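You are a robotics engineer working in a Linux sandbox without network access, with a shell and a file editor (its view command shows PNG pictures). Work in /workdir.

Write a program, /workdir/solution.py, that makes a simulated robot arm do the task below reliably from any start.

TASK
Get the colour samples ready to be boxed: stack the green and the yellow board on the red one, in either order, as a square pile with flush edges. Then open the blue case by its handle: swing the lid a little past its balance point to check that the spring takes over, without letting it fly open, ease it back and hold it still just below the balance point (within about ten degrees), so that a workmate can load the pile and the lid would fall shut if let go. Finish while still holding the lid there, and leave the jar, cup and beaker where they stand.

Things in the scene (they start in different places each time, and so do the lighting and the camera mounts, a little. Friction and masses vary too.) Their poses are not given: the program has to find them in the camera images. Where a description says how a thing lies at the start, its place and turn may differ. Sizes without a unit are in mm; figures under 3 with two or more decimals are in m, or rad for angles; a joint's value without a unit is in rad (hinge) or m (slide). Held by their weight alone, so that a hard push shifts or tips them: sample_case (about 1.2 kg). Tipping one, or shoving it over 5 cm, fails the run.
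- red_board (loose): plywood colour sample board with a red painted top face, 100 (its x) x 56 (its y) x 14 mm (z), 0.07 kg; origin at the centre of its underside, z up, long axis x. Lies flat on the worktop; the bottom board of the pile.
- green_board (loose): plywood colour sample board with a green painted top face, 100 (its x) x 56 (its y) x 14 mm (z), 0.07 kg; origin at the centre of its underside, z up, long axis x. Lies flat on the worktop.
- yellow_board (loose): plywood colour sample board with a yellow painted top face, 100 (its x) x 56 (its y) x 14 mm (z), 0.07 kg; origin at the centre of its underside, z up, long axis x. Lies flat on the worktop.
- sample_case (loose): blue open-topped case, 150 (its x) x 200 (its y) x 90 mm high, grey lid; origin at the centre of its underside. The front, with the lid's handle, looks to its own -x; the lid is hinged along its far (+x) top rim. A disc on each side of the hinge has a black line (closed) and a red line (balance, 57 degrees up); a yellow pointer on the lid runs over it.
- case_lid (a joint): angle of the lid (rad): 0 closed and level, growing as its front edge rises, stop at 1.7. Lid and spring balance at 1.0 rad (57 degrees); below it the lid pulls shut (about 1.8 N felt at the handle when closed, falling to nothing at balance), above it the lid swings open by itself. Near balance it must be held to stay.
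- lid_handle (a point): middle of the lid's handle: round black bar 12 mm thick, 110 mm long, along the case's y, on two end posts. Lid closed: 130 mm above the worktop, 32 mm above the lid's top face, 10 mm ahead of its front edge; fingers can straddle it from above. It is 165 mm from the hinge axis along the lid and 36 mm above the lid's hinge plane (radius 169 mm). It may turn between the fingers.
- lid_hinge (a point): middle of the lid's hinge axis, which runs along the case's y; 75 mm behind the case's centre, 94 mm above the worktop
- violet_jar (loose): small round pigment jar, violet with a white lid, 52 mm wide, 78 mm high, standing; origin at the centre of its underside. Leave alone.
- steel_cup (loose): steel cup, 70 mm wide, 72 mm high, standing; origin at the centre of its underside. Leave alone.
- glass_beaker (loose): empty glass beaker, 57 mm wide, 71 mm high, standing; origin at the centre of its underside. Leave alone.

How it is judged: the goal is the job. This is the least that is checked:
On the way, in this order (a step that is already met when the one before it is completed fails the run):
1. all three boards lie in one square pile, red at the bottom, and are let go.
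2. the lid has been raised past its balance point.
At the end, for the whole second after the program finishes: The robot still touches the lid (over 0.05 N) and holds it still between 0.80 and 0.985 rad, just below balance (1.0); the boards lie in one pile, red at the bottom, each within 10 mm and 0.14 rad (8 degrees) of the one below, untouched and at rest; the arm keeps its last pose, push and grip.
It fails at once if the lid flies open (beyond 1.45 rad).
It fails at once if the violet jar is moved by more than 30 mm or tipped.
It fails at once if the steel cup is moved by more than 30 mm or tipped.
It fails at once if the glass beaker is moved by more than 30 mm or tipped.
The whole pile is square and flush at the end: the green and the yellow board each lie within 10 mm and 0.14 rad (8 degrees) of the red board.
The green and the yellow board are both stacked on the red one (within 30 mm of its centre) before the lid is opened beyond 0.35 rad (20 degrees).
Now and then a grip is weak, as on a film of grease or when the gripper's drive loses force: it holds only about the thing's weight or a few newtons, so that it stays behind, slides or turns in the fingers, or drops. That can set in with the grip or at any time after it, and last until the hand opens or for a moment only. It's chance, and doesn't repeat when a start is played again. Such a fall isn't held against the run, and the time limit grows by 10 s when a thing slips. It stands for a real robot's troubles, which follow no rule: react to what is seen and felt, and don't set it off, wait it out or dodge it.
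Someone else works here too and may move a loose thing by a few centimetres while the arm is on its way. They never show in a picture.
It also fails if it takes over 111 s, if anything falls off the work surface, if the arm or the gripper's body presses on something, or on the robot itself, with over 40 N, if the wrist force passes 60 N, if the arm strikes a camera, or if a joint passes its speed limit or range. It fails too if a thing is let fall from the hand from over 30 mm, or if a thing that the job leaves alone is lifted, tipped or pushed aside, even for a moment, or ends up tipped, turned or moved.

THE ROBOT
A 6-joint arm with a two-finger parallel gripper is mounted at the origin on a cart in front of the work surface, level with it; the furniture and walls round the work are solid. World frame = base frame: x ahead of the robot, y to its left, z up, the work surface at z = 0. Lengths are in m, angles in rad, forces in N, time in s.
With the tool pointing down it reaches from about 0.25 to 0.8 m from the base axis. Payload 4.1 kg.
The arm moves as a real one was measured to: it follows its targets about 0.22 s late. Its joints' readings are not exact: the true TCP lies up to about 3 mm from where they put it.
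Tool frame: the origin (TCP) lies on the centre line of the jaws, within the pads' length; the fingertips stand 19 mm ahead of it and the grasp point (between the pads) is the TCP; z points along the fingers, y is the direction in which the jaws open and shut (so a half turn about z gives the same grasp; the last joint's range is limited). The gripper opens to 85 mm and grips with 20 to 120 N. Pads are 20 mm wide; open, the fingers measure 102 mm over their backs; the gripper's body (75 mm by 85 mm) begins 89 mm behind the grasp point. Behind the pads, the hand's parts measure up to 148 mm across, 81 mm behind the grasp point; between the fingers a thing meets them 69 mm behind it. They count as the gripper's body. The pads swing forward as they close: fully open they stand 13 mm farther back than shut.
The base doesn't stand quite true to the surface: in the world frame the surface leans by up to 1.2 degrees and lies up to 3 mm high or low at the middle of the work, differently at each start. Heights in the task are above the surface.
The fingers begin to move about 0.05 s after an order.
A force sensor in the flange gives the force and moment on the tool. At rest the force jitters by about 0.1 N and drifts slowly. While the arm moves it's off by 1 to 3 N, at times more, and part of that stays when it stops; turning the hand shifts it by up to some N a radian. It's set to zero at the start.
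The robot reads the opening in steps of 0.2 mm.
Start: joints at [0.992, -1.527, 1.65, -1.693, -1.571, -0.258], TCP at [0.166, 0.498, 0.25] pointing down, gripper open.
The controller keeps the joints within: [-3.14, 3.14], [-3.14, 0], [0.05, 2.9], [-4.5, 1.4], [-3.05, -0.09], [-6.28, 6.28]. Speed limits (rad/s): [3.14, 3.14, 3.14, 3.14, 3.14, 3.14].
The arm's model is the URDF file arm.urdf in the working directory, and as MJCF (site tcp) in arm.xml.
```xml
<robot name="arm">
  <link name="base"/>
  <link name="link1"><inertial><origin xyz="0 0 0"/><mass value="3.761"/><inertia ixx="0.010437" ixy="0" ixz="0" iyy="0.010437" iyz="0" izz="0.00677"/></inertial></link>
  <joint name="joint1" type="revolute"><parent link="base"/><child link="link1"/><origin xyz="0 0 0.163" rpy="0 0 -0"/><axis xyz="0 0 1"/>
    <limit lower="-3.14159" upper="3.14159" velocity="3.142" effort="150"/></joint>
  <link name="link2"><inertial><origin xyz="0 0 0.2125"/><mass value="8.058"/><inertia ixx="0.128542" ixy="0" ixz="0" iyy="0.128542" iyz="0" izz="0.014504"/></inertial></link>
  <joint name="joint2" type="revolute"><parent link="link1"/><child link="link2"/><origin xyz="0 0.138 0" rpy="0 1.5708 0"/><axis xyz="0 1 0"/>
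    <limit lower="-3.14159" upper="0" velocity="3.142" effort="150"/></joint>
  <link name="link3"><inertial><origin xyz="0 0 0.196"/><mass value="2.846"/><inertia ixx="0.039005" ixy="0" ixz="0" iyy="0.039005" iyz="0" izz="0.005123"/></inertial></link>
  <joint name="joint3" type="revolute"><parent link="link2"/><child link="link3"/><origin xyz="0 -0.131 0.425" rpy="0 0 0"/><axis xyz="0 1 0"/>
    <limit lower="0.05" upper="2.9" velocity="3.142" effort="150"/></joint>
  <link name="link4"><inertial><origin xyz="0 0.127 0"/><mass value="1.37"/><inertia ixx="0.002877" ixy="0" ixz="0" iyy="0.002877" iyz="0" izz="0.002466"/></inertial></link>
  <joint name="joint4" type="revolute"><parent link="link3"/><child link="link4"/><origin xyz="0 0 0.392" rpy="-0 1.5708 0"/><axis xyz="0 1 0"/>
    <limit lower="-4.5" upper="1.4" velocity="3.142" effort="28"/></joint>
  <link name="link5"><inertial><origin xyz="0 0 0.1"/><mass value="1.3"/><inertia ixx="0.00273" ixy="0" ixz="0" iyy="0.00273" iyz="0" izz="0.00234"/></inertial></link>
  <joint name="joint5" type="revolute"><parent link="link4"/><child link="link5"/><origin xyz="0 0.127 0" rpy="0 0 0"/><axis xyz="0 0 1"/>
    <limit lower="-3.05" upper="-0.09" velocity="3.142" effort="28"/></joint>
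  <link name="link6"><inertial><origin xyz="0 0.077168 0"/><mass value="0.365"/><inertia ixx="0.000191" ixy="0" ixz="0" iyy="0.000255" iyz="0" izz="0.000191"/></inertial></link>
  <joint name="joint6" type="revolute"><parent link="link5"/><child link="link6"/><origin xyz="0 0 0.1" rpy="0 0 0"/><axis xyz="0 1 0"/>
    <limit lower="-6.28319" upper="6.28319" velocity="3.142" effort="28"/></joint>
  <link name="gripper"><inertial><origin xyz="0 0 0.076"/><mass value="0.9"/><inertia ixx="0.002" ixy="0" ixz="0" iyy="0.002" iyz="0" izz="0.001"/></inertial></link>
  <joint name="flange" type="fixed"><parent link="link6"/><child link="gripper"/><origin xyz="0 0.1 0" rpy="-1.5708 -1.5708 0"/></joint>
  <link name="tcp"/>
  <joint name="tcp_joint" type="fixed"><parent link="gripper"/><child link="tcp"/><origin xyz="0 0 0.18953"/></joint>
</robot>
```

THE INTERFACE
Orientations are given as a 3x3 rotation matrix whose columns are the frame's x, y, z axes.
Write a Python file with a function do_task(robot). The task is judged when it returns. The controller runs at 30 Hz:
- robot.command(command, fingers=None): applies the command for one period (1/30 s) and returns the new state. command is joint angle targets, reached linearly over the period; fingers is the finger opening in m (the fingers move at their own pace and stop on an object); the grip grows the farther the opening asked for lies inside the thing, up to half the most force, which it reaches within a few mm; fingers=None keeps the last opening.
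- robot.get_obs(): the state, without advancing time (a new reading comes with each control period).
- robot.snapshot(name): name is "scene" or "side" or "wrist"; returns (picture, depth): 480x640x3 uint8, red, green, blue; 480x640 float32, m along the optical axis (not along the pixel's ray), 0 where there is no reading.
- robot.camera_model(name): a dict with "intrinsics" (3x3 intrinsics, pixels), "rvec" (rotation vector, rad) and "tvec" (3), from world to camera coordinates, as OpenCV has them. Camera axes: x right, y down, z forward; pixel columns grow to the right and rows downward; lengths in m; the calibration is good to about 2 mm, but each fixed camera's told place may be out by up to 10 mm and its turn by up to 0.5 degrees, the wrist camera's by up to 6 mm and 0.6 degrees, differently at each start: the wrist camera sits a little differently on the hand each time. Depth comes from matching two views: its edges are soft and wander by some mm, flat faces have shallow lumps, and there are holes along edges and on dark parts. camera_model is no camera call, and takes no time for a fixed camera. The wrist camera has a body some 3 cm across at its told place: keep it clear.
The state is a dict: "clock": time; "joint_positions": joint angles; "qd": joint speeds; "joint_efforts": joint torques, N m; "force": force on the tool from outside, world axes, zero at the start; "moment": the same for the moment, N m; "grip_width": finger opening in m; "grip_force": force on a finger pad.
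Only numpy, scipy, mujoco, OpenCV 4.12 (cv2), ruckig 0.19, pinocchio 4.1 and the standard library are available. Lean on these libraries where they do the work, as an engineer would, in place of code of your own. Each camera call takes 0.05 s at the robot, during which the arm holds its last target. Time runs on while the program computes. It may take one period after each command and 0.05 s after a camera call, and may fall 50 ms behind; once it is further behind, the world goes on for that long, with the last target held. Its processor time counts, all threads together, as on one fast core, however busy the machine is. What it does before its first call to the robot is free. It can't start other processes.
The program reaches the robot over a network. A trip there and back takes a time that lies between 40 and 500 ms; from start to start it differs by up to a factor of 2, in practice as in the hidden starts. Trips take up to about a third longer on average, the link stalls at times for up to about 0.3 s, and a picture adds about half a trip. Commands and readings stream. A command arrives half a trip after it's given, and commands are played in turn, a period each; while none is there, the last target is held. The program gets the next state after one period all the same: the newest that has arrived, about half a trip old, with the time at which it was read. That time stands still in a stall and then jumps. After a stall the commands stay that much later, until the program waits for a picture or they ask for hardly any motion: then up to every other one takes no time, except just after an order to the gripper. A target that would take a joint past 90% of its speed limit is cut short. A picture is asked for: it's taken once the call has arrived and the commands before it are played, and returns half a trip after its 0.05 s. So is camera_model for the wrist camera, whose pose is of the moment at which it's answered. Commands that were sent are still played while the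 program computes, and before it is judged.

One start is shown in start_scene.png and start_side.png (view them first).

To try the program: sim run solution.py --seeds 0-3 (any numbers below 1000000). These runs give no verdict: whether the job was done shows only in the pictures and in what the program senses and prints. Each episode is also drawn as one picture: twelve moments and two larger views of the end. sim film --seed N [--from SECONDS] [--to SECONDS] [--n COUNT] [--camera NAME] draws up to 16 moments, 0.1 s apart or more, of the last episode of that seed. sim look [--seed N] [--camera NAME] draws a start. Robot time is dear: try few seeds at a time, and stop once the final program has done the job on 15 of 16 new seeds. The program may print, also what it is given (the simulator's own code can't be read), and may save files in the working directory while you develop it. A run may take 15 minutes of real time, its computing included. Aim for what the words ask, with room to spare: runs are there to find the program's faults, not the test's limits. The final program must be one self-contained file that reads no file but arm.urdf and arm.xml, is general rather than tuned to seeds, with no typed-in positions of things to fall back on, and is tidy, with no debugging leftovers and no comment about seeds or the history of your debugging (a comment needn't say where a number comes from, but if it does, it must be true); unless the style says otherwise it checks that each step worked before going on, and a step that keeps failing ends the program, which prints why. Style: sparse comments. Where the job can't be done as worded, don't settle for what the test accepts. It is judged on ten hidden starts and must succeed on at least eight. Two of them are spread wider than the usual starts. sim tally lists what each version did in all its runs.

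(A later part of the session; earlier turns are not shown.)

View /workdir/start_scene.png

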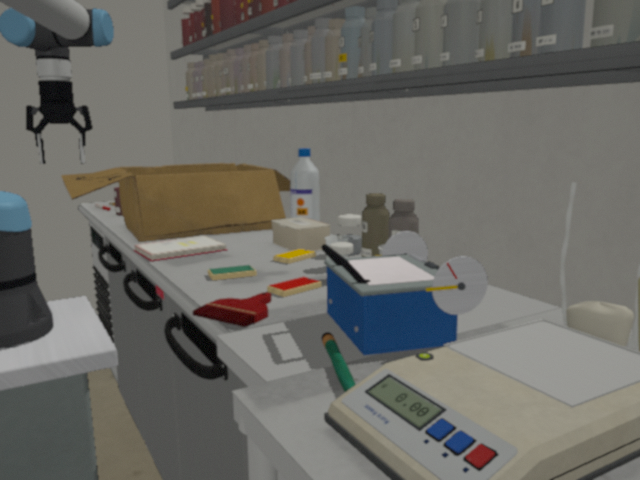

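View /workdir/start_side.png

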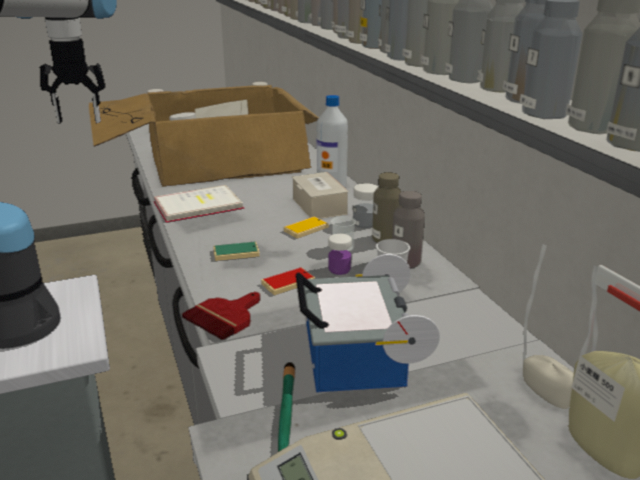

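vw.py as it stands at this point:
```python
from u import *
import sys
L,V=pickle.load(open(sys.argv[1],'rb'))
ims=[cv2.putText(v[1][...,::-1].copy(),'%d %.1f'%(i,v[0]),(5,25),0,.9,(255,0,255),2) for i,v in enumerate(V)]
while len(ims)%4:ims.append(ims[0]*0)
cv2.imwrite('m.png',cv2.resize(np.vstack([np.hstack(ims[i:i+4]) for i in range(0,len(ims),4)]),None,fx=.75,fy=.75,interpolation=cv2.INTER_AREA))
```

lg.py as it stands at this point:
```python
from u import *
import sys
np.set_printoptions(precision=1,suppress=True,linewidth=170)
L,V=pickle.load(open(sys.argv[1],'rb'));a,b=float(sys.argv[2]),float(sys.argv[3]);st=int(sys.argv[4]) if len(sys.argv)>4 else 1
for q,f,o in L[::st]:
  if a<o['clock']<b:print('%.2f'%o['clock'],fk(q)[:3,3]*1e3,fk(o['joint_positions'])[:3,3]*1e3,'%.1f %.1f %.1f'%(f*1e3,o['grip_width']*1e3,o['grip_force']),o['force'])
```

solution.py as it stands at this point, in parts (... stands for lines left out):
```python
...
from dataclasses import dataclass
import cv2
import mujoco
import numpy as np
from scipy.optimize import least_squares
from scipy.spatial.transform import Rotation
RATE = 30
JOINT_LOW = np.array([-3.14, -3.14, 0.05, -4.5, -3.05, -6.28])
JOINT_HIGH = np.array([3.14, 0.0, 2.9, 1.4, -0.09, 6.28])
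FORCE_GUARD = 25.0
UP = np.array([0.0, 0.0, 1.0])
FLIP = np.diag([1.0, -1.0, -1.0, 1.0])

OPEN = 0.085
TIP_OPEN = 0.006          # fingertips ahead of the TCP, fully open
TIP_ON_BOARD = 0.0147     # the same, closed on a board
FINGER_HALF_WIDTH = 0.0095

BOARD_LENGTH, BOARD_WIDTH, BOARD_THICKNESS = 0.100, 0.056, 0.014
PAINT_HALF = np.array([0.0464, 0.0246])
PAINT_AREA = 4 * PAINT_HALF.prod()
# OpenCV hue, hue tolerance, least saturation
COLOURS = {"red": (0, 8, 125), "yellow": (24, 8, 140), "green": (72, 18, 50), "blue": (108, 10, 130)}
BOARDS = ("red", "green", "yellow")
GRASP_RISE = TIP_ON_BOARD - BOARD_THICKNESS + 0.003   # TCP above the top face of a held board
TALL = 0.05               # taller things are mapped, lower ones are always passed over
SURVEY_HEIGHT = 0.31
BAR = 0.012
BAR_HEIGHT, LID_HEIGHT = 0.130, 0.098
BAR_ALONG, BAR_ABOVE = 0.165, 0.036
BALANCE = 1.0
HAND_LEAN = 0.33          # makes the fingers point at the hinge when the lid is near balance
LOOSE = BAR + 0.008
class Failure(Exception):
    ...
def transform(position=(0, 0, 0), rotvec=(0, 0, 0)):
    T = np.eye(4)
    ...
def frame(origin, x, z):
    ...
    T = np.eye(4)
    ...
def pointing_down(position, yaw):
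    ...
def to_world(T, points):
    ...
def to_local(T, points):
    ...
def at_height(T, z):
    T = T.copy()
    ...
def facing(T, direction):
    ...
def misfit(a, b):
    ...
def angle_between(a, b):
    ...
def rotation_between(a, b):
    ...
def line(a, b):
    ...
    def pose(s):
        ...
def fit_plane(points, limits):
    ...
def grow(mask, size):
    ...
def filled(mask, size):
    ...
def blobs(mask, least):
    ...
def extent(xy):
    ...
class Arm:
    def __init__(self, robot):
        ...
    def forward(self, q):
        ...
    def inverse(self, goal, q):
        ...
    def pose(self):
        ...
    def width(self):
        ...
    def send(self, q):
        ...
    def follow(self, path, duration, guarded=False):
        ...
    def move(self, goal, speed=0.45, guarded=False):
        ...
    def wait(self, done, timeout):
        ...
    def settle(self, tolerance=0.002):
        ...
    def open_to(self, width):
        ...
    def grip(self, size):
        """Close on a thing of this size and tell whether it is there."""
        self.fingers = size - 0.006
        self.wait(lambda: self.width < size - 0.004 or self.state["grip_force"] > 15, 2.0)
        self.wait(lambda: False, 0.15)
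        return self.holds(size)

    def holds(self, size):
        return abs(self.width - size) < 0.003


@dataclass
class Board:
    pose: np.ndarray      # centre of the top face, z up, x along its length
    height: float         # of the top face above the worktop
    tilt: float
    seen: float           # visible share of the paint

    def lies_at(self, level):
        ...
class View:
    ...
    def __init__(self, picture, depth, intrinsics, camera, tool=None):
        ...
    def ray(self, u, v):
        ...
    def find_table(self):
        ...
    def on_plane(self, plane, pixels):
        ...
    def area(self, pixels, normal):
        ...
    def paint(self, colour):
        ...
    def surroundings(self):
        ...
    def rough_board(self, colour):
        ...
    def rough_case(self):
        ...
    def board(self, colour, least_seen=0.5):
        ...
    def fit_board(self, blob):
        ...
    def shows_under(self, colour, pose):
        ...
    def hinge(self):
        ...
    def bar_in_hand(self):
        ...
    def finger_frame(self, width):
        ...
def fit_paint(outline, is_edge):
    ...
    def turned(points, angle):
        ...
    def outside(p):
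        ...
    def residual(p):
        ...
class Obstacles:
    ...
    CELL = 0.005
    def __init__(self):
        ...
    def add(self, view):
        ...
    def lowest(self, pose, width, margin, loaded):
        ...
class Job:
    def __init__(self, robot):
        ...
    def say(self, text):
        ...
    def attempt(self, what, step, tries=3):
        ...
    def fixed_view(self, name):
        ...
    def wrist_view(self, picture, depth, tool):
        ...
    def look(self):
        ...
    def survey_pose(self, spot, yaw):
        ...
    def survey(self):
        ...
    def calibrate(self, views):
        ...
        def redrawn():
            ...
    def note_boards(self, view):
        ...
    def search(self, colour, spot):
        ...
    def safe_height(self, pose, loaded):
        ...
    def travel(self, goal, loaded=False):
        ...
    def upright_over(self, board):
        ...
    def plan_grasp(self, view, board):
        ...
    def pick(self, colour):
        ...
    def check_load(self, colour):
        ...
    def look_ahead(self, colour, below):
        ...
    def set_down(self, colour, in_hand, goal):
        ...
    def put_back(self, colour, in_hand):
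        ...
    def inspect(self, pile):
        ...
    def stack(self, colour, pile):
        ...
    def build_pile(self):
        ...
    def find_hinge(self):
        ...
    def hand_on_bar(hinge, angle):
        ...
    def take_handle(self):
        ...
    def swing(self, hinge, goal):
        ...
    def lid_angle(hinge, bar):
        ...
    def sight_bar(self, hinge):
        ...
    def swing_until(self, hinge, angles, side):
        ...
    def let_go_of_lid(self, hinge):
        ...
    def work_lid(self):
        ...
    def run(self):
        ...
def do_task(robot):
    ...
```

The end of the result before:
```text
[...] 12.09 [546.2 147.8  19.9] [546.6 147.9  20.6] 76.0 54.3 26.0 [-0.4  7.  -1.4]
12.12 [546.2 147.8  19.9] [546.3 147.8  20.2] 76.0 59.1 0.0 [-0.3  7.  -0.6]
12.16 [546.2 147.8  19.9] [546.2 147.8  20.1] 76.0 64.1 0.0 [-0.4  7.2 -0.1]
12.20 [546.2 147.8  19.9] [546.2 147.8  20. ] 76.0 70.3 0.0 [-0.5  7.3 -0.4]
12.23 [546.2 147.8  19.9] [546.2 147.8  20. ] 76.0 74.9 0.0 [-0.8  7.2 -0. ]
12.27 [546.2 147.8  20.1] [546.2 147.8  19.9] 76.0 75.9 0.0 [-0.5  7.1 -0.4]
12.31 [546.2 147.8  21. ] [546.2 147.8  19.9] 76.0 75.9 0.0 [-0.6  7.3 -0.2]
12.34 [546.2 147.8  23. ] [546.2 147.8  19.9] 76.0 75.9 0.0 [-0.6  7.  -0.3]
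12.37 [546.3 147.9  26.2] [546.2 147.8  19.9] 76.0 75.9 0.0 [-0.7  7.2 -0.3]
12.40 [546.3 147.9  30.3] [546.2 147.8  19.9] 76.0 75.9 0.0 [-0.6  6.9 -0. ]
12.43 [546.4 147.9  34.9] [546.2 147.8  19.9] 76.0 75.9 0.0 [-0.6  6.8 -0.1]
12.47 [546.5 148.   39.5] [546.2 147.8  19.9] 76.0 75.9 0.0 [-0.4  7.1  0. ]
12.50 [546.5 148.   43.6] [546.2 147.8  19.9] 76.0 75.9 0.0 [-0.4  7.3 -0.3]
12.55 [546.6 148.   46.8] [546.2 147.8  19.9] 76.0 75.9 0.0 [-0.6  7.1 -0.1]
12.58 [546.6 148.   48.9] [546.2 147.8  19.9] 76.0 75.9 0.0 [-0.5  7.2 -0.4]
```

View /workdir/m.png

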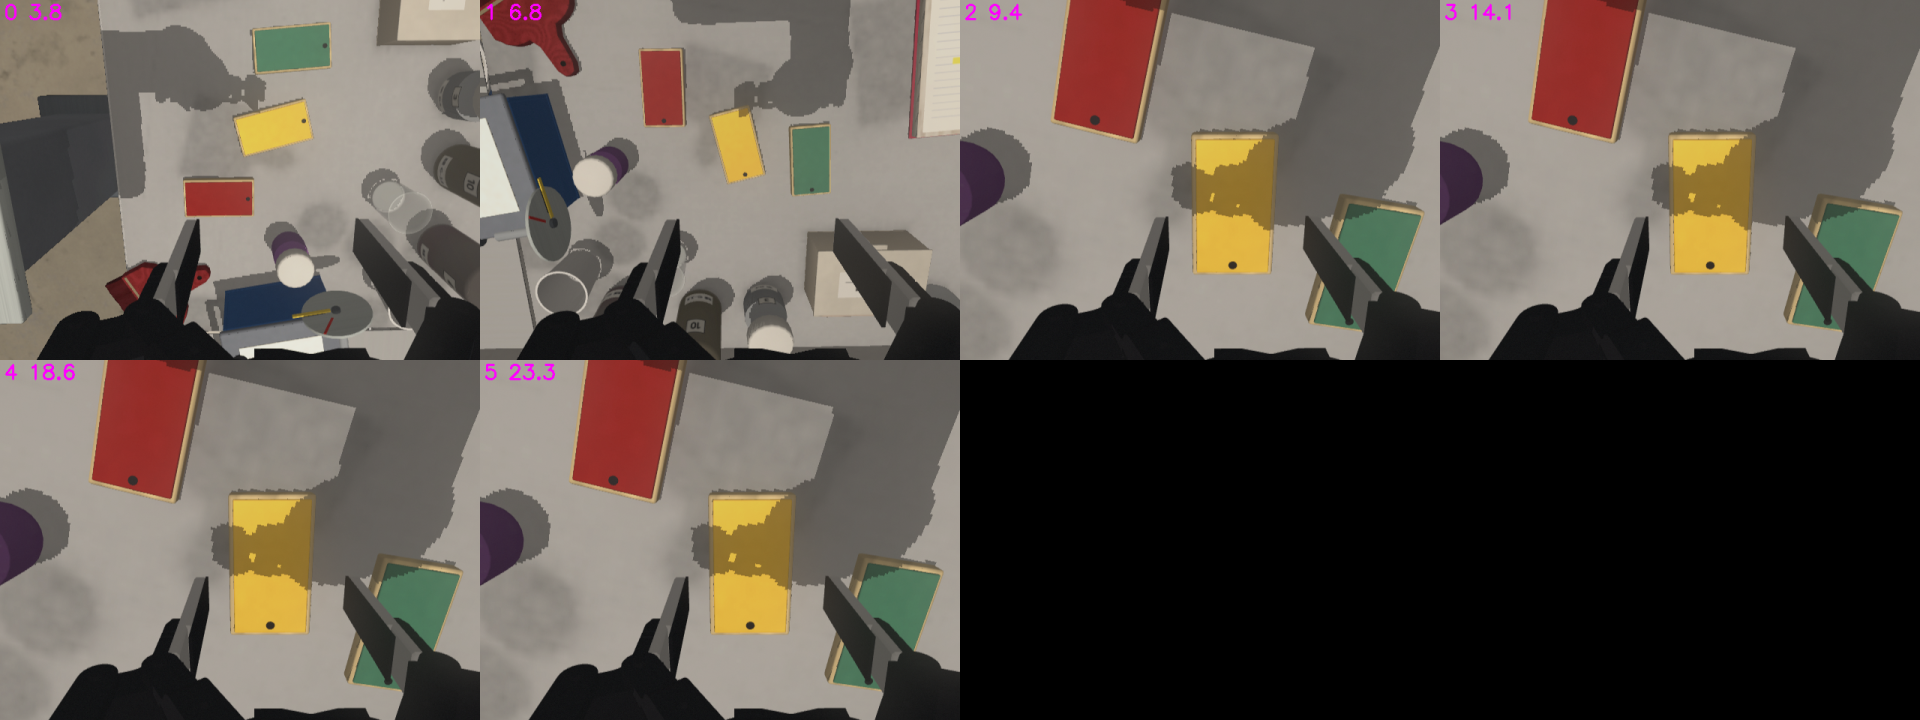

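```bash
cd /workdir; python - <<'E'
s=open('solution.py').read()
a=s.index('        self.fingers = size - 0.006');b=s.index('@dataclass')
s=s[:a]+'''        self.fingers = size - SQUEEZE
        self.wait(lambda: self.width < self.fingers + 0.0005 or self.state["grip_force"] > 15, 2.0)
        self.wait(lambda: False, 0.15)
        return self.holds(size)

    def holds(self, size):
        """The fingers flex under load, so a firm grip reads almost as narrow as an empty one."""
        stopped = self.state["grip_force"] > 5 or self.width > self.fingers + 0.0015
        return stopped and self.width < size + 0.003


'''+s[b:]
s=s.replace("OPEN = 0.085\n","OPEN = 0.085\nSQUEEZE = 0.004\n",1)
open('solution.py','w').write(s)
E
cat solution.py tail.py > dev.py; time sim run dev.py --seeds 1-2
```

```text
seed 1: ran (53.13 s, 1.02 s of it while the program computed)
  peaks (forces smoothed over 0.04 s; joint_speed as a share of its limit): {'wrist_N': 10.93, 'joint_speed': 0.49}
  printed:
    cal [2.1 3.2 2.6] [-0.12  0.19  0.17]
    [ 19.8 s] yellow on red: 0.8 mm and 0.1 degrees off
    [ 32.5 s] green on yellow: 0.7 mm and 0.1 degrees off
    hinge (array([ 637.3, -179.7,   95.3]), np.float64(9.8), array([0.0185, 0.0067]))
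    hinge (array([ 636.4, -177.1,   93.4]), np.float64(10.17), array([0.0193, 0.0074]))
    bar [0.  3.8 1.3]
    [ 48.3 s] the spring carries the lid on to the far finger at 1.134 rad
    bar [ 0.  -4.2  3.6]
    [ 50.6 s] the lid pulls shut against the near finger at 0.882 rad
    bar [ 0.  -0.1  3.1]
    [ 51.6 s] holding the lid at 0.908 rad
    d/r_14317_1393.pkl
seed 2: ran (49.53 s, 0.76 s of it while the program computed)
  peaks (forces smoothed over 0.04 s; joint_speed as a share of its limit): {'wrist_N': 12.06, 'joint_speed': 0.5}; upsets: ['green_board was moved 19 mm at 7.7 s']
  printed:
    cal [ 4.6 -2.   1.2] [ 0.28  0.06 -0.34]
    [ 18.5 s] yellow on red: 0.9 mm and 0.2 degrees off
    [ 30.1 s] green on yellow: 1.0 mm and 0.0 degrees off
    hinge (array([ 656.4, -315.9,   89.7]), np.float64(-11.17), array([-0.0011, -0.0078]))
    hinge (array([ 657.5, -314.4,   88.6]), np.float64(-11.05), array([-0.0001, -0.007 ]))
    bar [0.  3.8 0.3]
    [ 45.0 s] the spring carries the lid on to the far finger at 1.133 rad
    bar [ 0.  -4.2  2.4]
    [ 47.2 s] the lid pulls shut against the near finger at 0.883 rad
    bar [ 0.  -0.1  2. ]
    [ 48.1 s] holding the lid at 0.909 rad
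    d/r_14310_1394.pkl
seed 1 drawn, picture: /workdir/pics/film_8_1.png
seed 2 drawn, picture: /workdir/pics/film_8_2.png
2 run

real	0m50.641s
user	0m0.021s
sys	0m0.008s
```

View /workdir/pics/film_8_1.png

```bash
cd /workdir; python vw.py d/r_14317_1393.pkl; python lg.py d/r_14317_1393.pkl 40 52 5;python lg.py d/r_14317_1393.pkl 14.5 18 3
```

View /workdir/m.png

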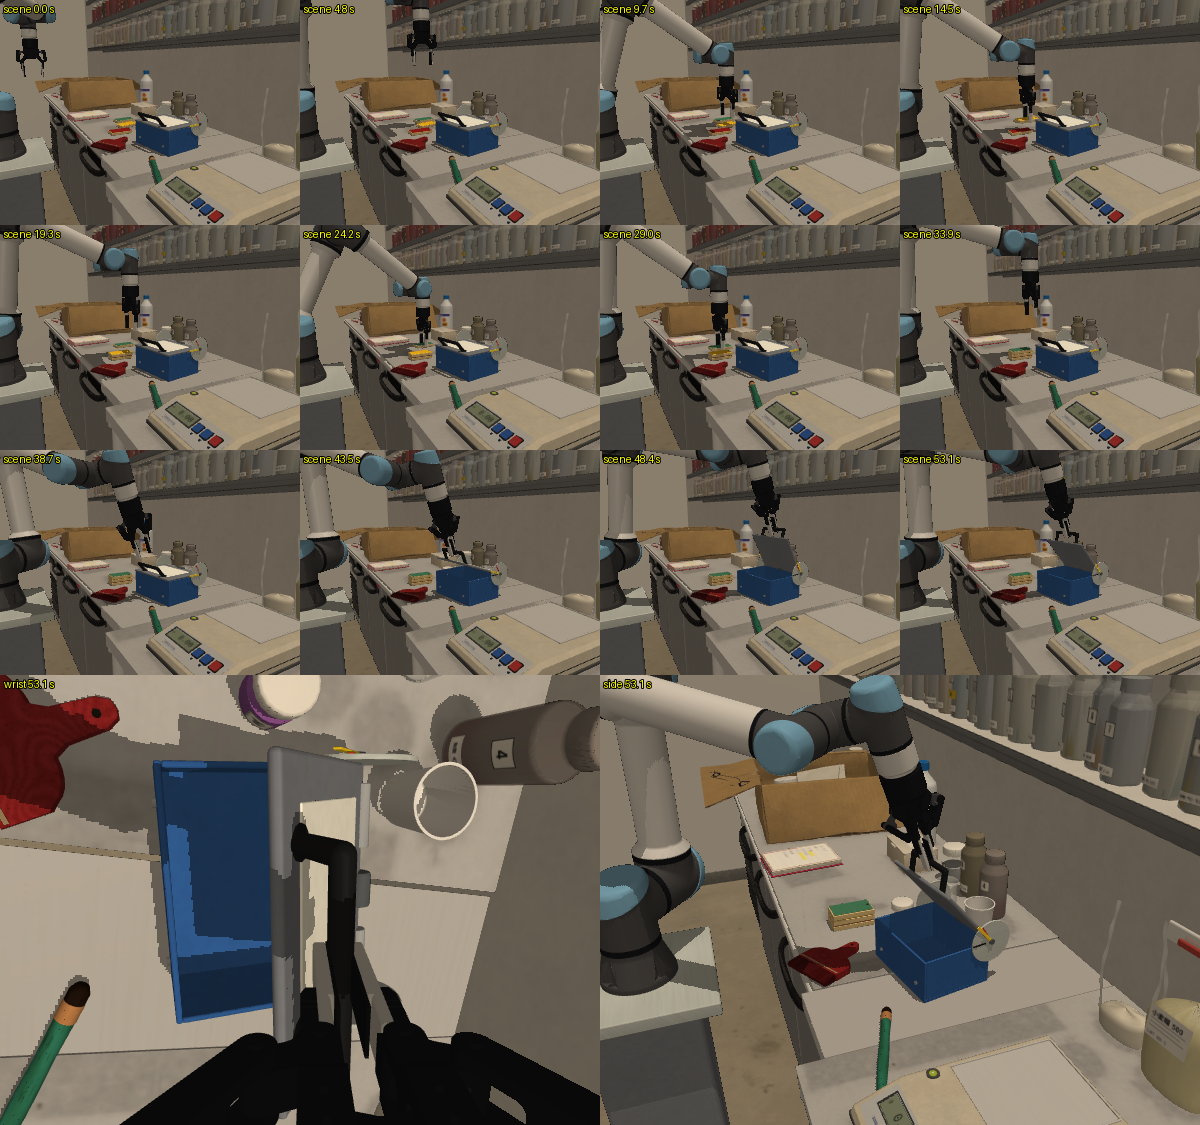

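```text
40.02 [ 474.8 -206.   132.8] [ 464.  -207.8  167. ] 45.0 44.9 0.0 [0.3 1.5 0.1]
40.17 [ 474.8 -206.   132.8] [ 467.5 -207.3  156.3] 45.0 44.9 0.0 [-0.1  2.2  1.3]
40.35 [ 474.8 -206.   132.8] [ 471.3 -206.6  143.9] 45.0 44.9 0.0 [0.1 1.4 1.6]
40.51 [ 474.8 -206.   132.8] [ 473.5 -206.2  136.6] 45.0 44.9 0.0 [0.5 1.8 0.5]
40.69 [ 474.8 -206.   132.8] [ 474.5 -206.   133.6] 45.0 44.9 0.0 [0.3 1.6 1.3]
40.86 [ 474.8 -206.   132.8] [ 474.7 -206.   133. ] 8.0 44.9 0.0 [0.4 1.7 1.3]
41.01 [ 474.8 -206.   132.8] [ 474.7 -206.   132.8] 8.0 44.9 0.0 [1.  2.  1.1]
41.19 [ 474.8 -206.   132.8] [ 474.8 -206.   132.8] 8.0 31.6 0.0 [0.8 2.  1. ]
41.33 [ 474.8 -206.   132.8] [ 474.9 -205.9  132.9] 8.0 10.4 16.5 [-1.6  2.3  5.9]
41.46 [ 474.8 -206.   132.8] [ 474.9 -206.   133. ] 8.0 8.9 40.4 [-0.1  1.8  4.4]
41.69 [ 474.8 -205.9  133.1] [ 474.9 -206.   133. ] 8.0 8.9 40.4 [-0.4  1.9  4.1]
41.86 [ 475.2 -205.9  134.5] [ 474.9 -206.   133. ] 8.0 8.9 40.4 [-0.3  1.9  3.8]
41.99 [ 476.  -205.7  137.7] [ 474.9 -206.   133. ] 8.0 8.9 40.4 [-0.   2.2  3.8]
42.19 [ 477.4 -205.4  142.8] [ 474.9 -206.   133.4] 8.0 8.9 40.0 [ 2.1  0.3 -1. ]
42.35 [ 479.7 -205.   149.9] [ 475.1 -205.9  134.4] 8.0 8.9 39.9 [ 1.8  0.7 -1.5]
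42.50 [ 483.1 -204.4  158.7] [ 475.6 -205.7  136.5] 8.0 8.9 39.9 [ 1.5  0.4 -2.7]
42.68 [ 487.6 -203.5  168.7] [ 476.8 -205.5  141.2] 8.0 8.9 39.9 [-0.1  0.5 -3.3]
42.84 [ 493.3 -202.4  179.4] [ 478.7 -205.2  147.2] 8.0 8.9 39.8 [-1.7  0.2 -3.2]
43.02 [ 500.1 -201.2  190.2] [ 482.  -204.5  156.2] 8.0 8.7 39.6 [-2.1 -0.  -3. ]
43.19 [ 507.7 -199.8  200.4] [ 486.3 -203.8  165.8] 8.0 8.7 39.3 [-1.4  1.3 -3.3]
43.33 [ 515.7 -198.3  209.6] [ 490.8 -202.9  174.6] 8.0 8.7 39.3 [-2.3  0.8 -2.7]
43.50 [ 523.4 -196.9  217.3] [ 497.2 -201.8  185.3] 8.0 8.7 38.9 [-1.7  0.5 -2.1]
43.68 [ 530.4 -195.6  223.5] [ 505.2 -200.3  196.6] 8.0 8.7 38.6 [-1.4 -0.1 -2.2]
43.86 [ 536.1 -194.6  228.2] [ 513.3 -198.8  206.4] 8.0 8.7 38.3 [-1.7  0.5 -2.7]
44.00 [ 540.4 -193.8  231.3] [ 519.8 -197.6  213.4] 8.0 8.7 38.1 [-1.9  0.5 -1.8]
44.18 [ 543.  -193.3  233.2] [ 527.7 -196.1  220.8] 8.0 8.7 38.0 [-2.9  0.8 -1.5]
44.36 [ 544.2 -193.1  234. ] [ 534.  -195.   226.2] 8.0 8.7 37.7 [-1.8  0.9 -1.4]
44.50 [ 544.5 -193.   234.1] [ 538.  -194.2  229.3] 8.0 8.7 37.7 [-1.6  1.2 -1.7]
44.69 [ 544.5 -193.   234.1] [ 541.6 -193.6  232. ] 8.0 8.7 37.6 [-1.9  0.8 -2.6]
44.86 [ 544.5 -193.   234.1] [ 543.3 -193.3  233.1] 8.0 8.7 37.5 [-1.3  0.  -1.5]
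45.02 [ 544.5 -193.   234.1] [ 543.9 -193.2  233.6] 20.0 8.7 37.6 [-1.9  0.5 -0.8]
45.17 [ 544.5 -193.   234.1] [ 544.  -193.1  233.7] 20.0 8.7 37.6 [-2.   0.5 -0.9]
45.33 [ 544.5 -193.   234.1] [ 544.1 -193.1  233.7] 20.0 11.2 8.0 [-1.6  1.   0.7]
45.51 [ 544.5 -193.   234.2] [ 544.4 -193.1  234. ] 20.0 20.0 0.4 [ 0.2  1.5 -0.4]
45.69 [ 545.6 -192.8  234.9] [ 544.4 -193.   234. ] 20.0 20.0 0.4 [ 0.1  1.2 -0.1]
45.83 [ 548.6 -192.3  236.8] [ 544.4 -193.1  234. ] 20.0 20.0 0.4 [ 0.2  1.4 -0.3]
46.02 [ 553.9 -191.3  240. ] [ 544.5 -193.   234.1] 20.0 20.0 0.4 [-0.3  1.3 -0.4]
46.19 [ 561.2 -190.   244. ] [ 545.4 -192.9  234.8] 20.0 20.0 0.8 [-2.2  0.8  0.7]
46.36 [ 569.8 -188.4  248.2] [ 548.1 -192.5  236.6] 20.0 20.0 0.8 [-1.8  1.   1.6]
46.52 [ 578.8 -186.8  251.9] [ 552.5 -191.7  239.3] 20.0 20.0 0.8 [-1.9  1.1  1.9]
46.68 [ 587.  -185.3  254.7] [ 559.2 -190.5  242.9] 20.0 20.0 0.6 [-1.7  1.5  1.3]
46.86 [ 593.4 -184.2  256.6] [ 567.8 -188.9  247.2] 20.0 20.0 0.5 [-0.8  1.7  0.9]
47.00 [ 597.4 -183.5  257.6] [ 575.2 -187.6  250.3] 20.0 20.0 0.3 [-0.9  1.6  1.8]
47.17 [ 599.  -183.2  258. ] [ 583.5 -186.   253.4] 20.0 20.0 0.2 [-0.4  1.7  0.5]
47.32 [ 599.1 -183.1  258. ] [ 589.9 -184.9  255.5] 20.0 20.0 0.1 [-0.3  1.8  1. ]
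47.49 [ 599.1 -183.1  258. ] [ 595.2 -183.9  257. ] 20.0 20.0 0.0 [0.2 1.3 1.5]
47.69 [ 599.1 -183.1  258. ] [ 598.2 -183.3  257.8] 20.0 20.0 0.0 [0.3 1.1 1. ]
48.32 [ 599.1 -183.1  258. ] [ 599.2 -183.1  258. ] 20.0 20.0 0.1 [1.2 1.8 1.2]
48.48 [ 598.  -183.3  257.7] [ 599.2 -183.1  258. ] 20.0 20.0 0.1 [1.  1.8 1.3]
48.67 [ 594.5 -184.   256.9] [ 599.2 -183.1  258. ] 20.0 20.0 0.2 [0.6 1.8 1.4]
48.77 [ 588.7 -185.   255.2] [ 599.1 -183.1  258. ] 20.0 20.0 0.2 [1.1 1.9 1.5]
49.00 [ 581.8 -186.3  252.9] [ 597.8 -183.4  257.7] 20.0 20.0 0.2 [1.6 1.2 1.8]
49.14 [ 575.2 -187.5  250.5] [ 595.2 -183.9  257.1] 20.0 20.0 0.2 [1.2 1.1 2.1]
49.31 [ 570.5 -188.3  248.5] [ 590.1 -184.7  255.6] 20.0 20.0 0.1 [1.6 1.6 0.7]
49.50 [ 568.1 -188.7  247.4] [ 582.7 -186.1  253.2] 20.0 20.0 0.0 [0.7 1.6 1.4]
49.66 [ 567.7 -188.8  247.2] [ 576.8 -187.2  251. ] 20.0 20.0 0.0 [-0.2  1.3  1.3]
49.83 [ 567.7 -188.8  247.2] [ 571.7 -188.1  249. ] 20.0 20.0 0.0 [0.6 0.9 1. ]
49.99 [ 567.7 -188.8  247.2] [ 569.1 -188.6  247.8] 20.0 20.0 0.2 [0.1 1.5 0.7]
50.62 [ 567.7 -188.8  247.2] [ 567.7 -188.8  247.2] 8.0 20.0 0.2 [-0.   1.1  0.9]
50.78 [ 567.7 -188.8  247.2] [ 567.7 -188.8  247.1] 8.0 20.0 0.2 [0.2 1.4 1.2]
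50.92 [ 567.7 -188.8  247.2] [ 567.6 -188.8  247.1] 8.0 18.5 0.9 [-2.9  0.5  2.1]
51.12 [ 567.7 -188.8  247.2] [ 567.7 -188.9  247.4] 8.0 8.7 38.6 [-1.5  1.9  3.6]
14.53 [503.1  48.4  72.3] [506.2  48.3  72.2] 52.0 52.8 45.7 [-0.   7.4 -1.2]
14.60 [490.6  48.7  72.5] [506.2  48.3  72.2] 52.0 52.8 45.7 [ 0.2  7.3 -1.1]
14.68 [476.   49.2  72.7] [506.2  48.3  72.2] 52.0 52.8 45.7 [ 0.1  7.3 -1.1]
14.81 [469.8  49.3  72.8] [506.1  48.3  72.2] 52.0 52.8 45.7 [ 0.4  7.1 -1.4]
14.91 [469.6  49.3  71.8] [504.4  48.3  72.2] 52.0 52.8 45.7 [ 0.5  7.2 -0.6]
14.97 [469.6  49.3  63.4] [500.8  48.4  72.3] 52.0 52.8 45.7 [ 1.4  6.3 -0.6]
15.11 [469.6  49.3  53. ] [487.7  48.8  72.6] 52.0 52.8 45.7 [-0.1  5.2 -0.2]
15.22 [469.6  49.3  50.1] [478.2  49.1  72.8] 52.0 52.8 45.7 [-0.6  6.7 -1.7]
15.31 [469.6  49.3  50.1] [473.8  49.2  72.2] 52.0 52.8 45.7 [-0.3  7.  -1. ]
15.39 [469.6  49.3  50.1] [471.8  49.3  69.5] 52.0 52.8 45.7 [ 0.3  6.4 -0.5]
15.52 [469.6  49.3  50.1] [470.4  49.3  63.4] 52.0 52.8 45.7 [-0.1  6.9 -0.5]
15.59 [469.6  49.3  50.1] [470.   49.3  58.7] 52.0 52.8 45.7 [-0.6  6.4 -1.3]
15.72 [469.6  49.3  50.1] [469.7  49.3  53.4] 52.0 52.8 45.7 [ 0.   6.9 -1.2]
15.78 [469.6  49.3  50.1] [469.6  49.4  51.9] 52.0 52.8 45.7 [-0.4  6.9 -1.5]
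15.92 [469.6  49.3  50.1] [469.6  49.4  50.6] 52.0 52.8 45.7 [-0.4  7.2 -0.8]
16.01 [469.6  49.3  49.7] [469.6  49.4  50.3] 52.0 52.8 45.7 [-0.7  6.5 -0.6]
16.12 [469.6  49.3  46.3] [469.6  49.4  50.1] 52.0 52.8 45.7 [-0.7  6.6 -0.7]
16.23 [469.6  49.3  40.9] [469.6  49.4  50.1] 52.0 52.8 45.7 [-1.   6.6 -0.4]
16.32 [469.6  49.3  37.5] [469.6  49.4  50. ] 52.0 52.8 45.7 [-0.5  6.6 -0.4]
16.38 [469.6  49.3  37.1] [469.6  49.4  50. ] 52.0 52.8 45.7 [-0.5  6.4 -0.4]
16.46 [469.6  49.3  37.1] [469.6  49.4  49.5] 52.0 52.8 45.7 [-0.6  6.5 -0.4]
16.61 [469.6  49.3  37.1] [469.7  49.3  45.4] 52.0 52.8 45.7 [-0.1  6.7 -0.3]
16.73 [469.6  49.3  37.1] [469.6  49.4  41.2] 52.0 52.8 45.7 [-0.5  7.  -0.5]
16.79 [469.6  49.3  37.1] [469.5  49.4  39.5] 52.0 52.8 45.7 [-0.1  6.4 -0.7]
16.92 [469.6  49.3  37.1] [469.6  49.4  37.9] 52.0 52.8 45.7 [ 0.2  6.5 -0.5]
17.01 [469.6  49.3  37.1] [469.6  49.4  37.4] 68.0 52.8 45.7 [-0.2  6.5 -0.5]
17.09 [469.6  49.3  37.1] [469.6  49.4  37.2] 68.0 52.8 45.7 [-0.2  6.4 -0.6]
17.23 [469.6  49.3  37.1] [469.6  49.4  37.1] 68.0 52.8 45.7 [-0.4  6.8 -0.6]
17.28 [469.6  49.3  37.1] [469.6  49.4  37.1] 68.0 52.8 45.7 [ 0.2  6.9 -0.2]
17.42 [469.6  49.3  37.1] [469.6  49.3  37.1] 68.0 65.1 0.0 [-0.3  6.9  0.4]
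17.52 [469.6  49.3  38.1] [469.6  49.3  37.1] 68.0 68.0 0.0 [0.  6.6 0.3]
17.62 [469.6  49.3  47.3] [469.6  49.3  37.1] 68.0 68.0 0.0 [-0.3  6.8  0.5]
17.73 [469.6  49.3  61.9] [469.6  49.3  37.1] 68.0 68.0 0.0 [-0.3  6.9  0.5]
17.82 [469.6  49.3  71.1] [469.6  49.3  37.1] 68.0 68.0 0.0 [-0.3  6.6  0.2]
17.86 [469.7  49.3  72.2] [469.6  49.4  37.1] 85.0 68.0 0.0 [0.1 6.9 0.3]
```

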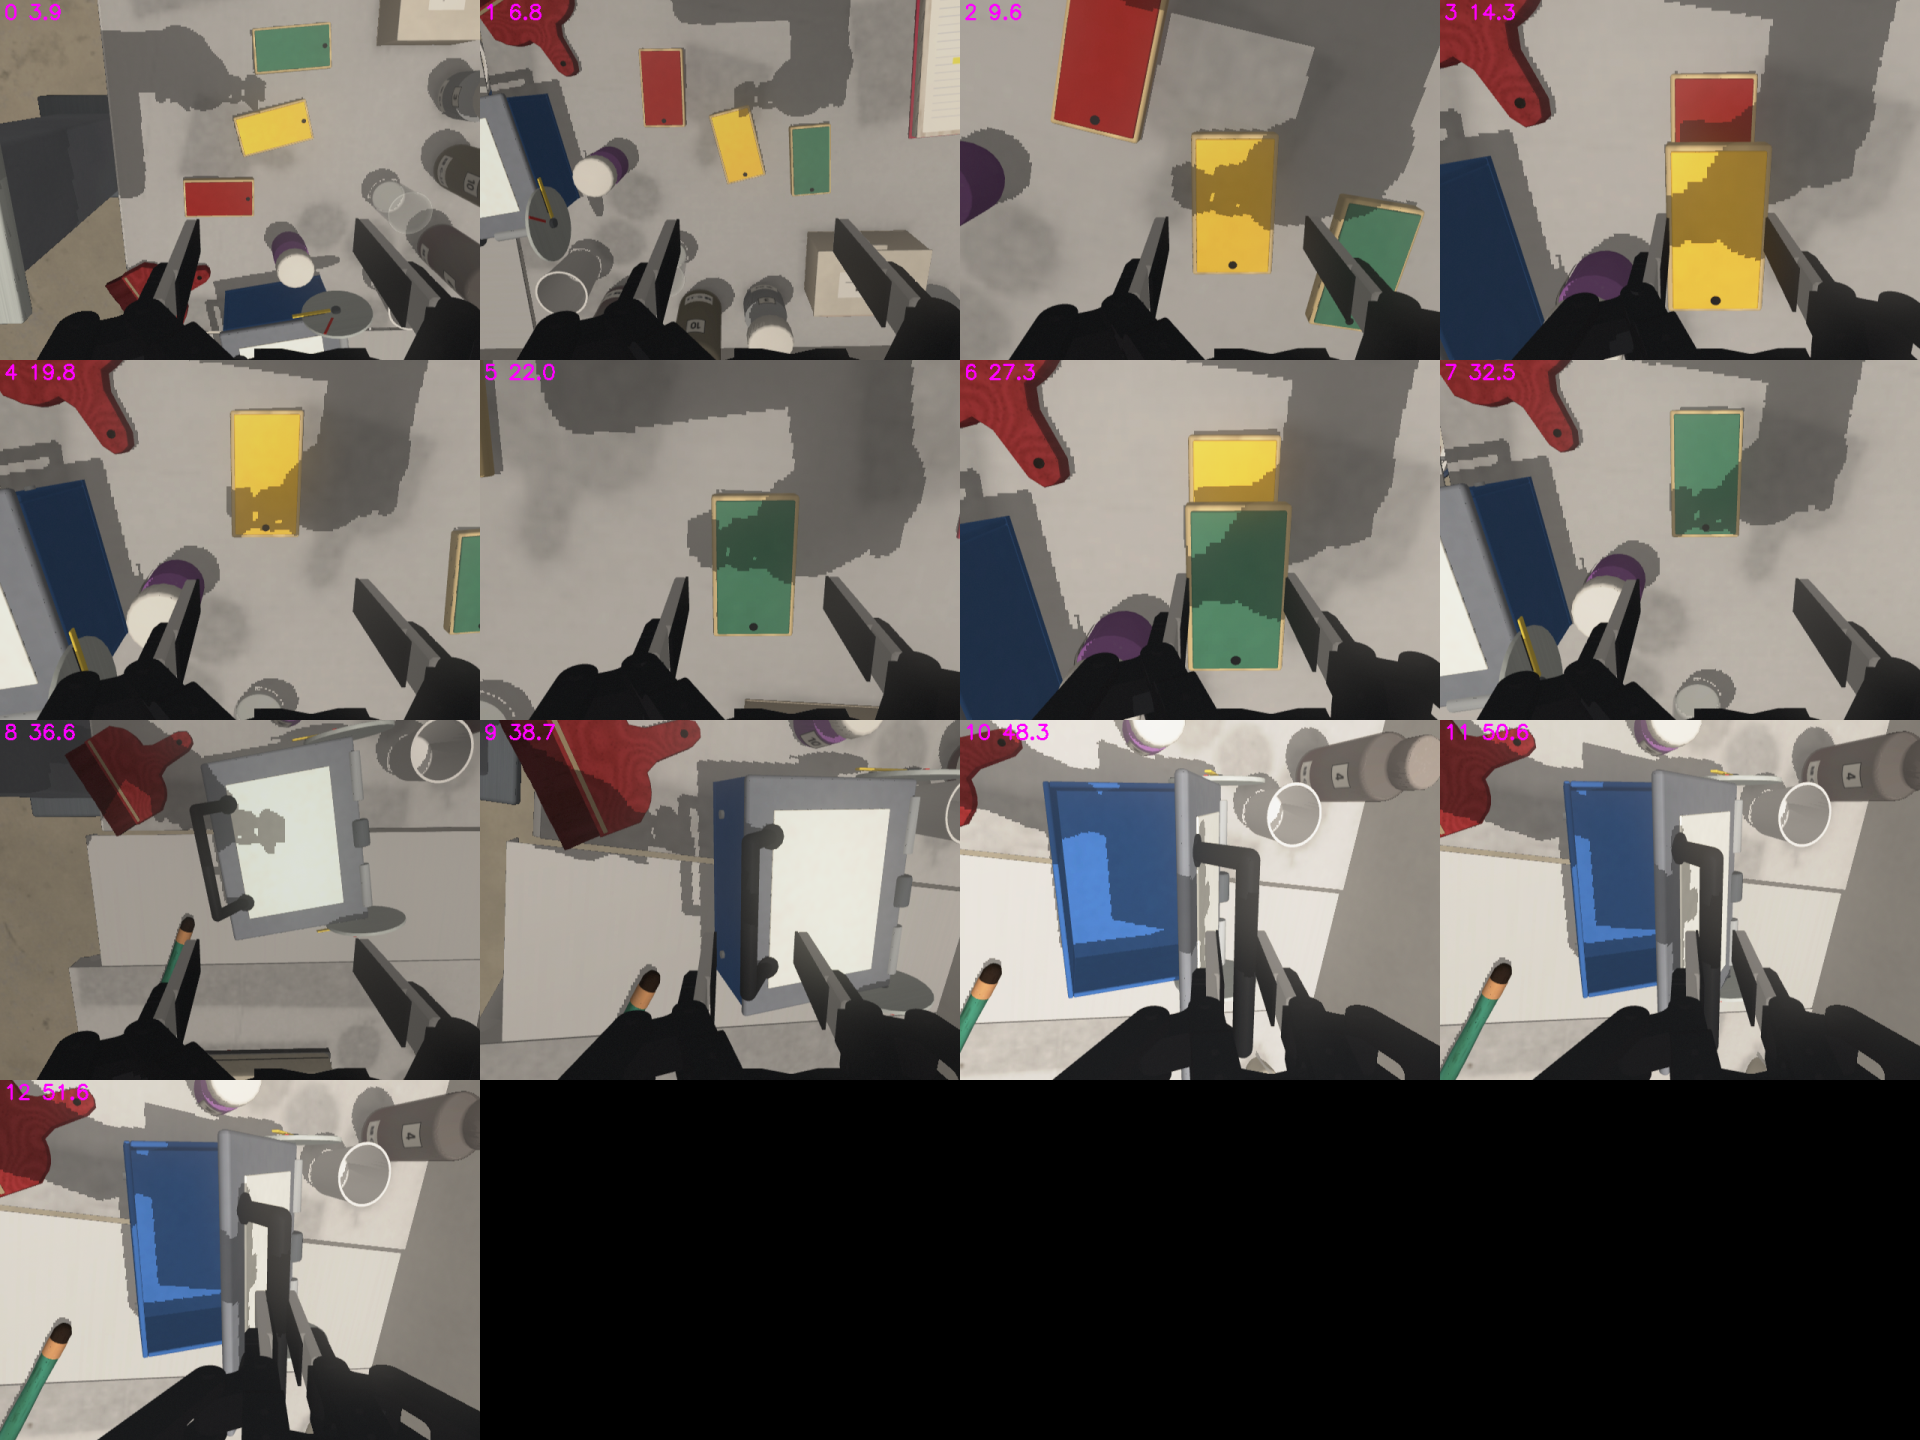

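```bash
cd /workdir; cat > t4.py <<'E'
from solution import *
import pickle,sys
ims=[]
for fn in sys.argv[1:]:
  L,V=pickle.load(open(fn,'rb'))
  vs=[View(*v[1:]) for v in V]
  H=vs[-4].hinge()
  a=np.zeros((700,800,3),np.uint8)
  for v,c in((vs[-5],(255,80,80)),(vs[-4],(0,255,0)),(vs[-3],(0,255,255)),(vs[-1],(0,0,255))):
    P=to_local(H,v.points[v.valid]);P=P[(P[:,1]>0.015)&(P[:,1]<.04)]
    x=(650+P[:,0]*2500).astype(int);y=(450-P[:,2]*2500).astype(int);k=(x>=0)&(x<800)&(y>=0)&(y<700);a[y[k],x[k]]=c
  cv2.circle(a,(650,450),3,(255,255,255));cv2.circle(a,(650,450),422,(90,90,90))
  o=Obstacles()
  for v in vs[2:3]:o.add(v)
  for v in vs[:2]:o.add(v)
  b=np.zeros((700,600),np.uint8)
  for (i,j),z in o.tops.items():
    x=(i-50)*4;y=350-j*4
    if 0<=x<596 and 0<=y<696:b[y:y+4,x:x+4]=min(255,z/.2*255)
  ims.append(np.hstack([a,cv2.applyColorMap(b,cv2.COLORMAP_TURBO),cv2.copyMakeBorder(V[0][1][...,::-1],0,220,0,0,0)]))
cv2.imwrite('m.png',np.vstack(ims))
E
python t4.py d/r_14317_1393.pkl d/r_14310_1394.pkl
```

View /workdir/m.png

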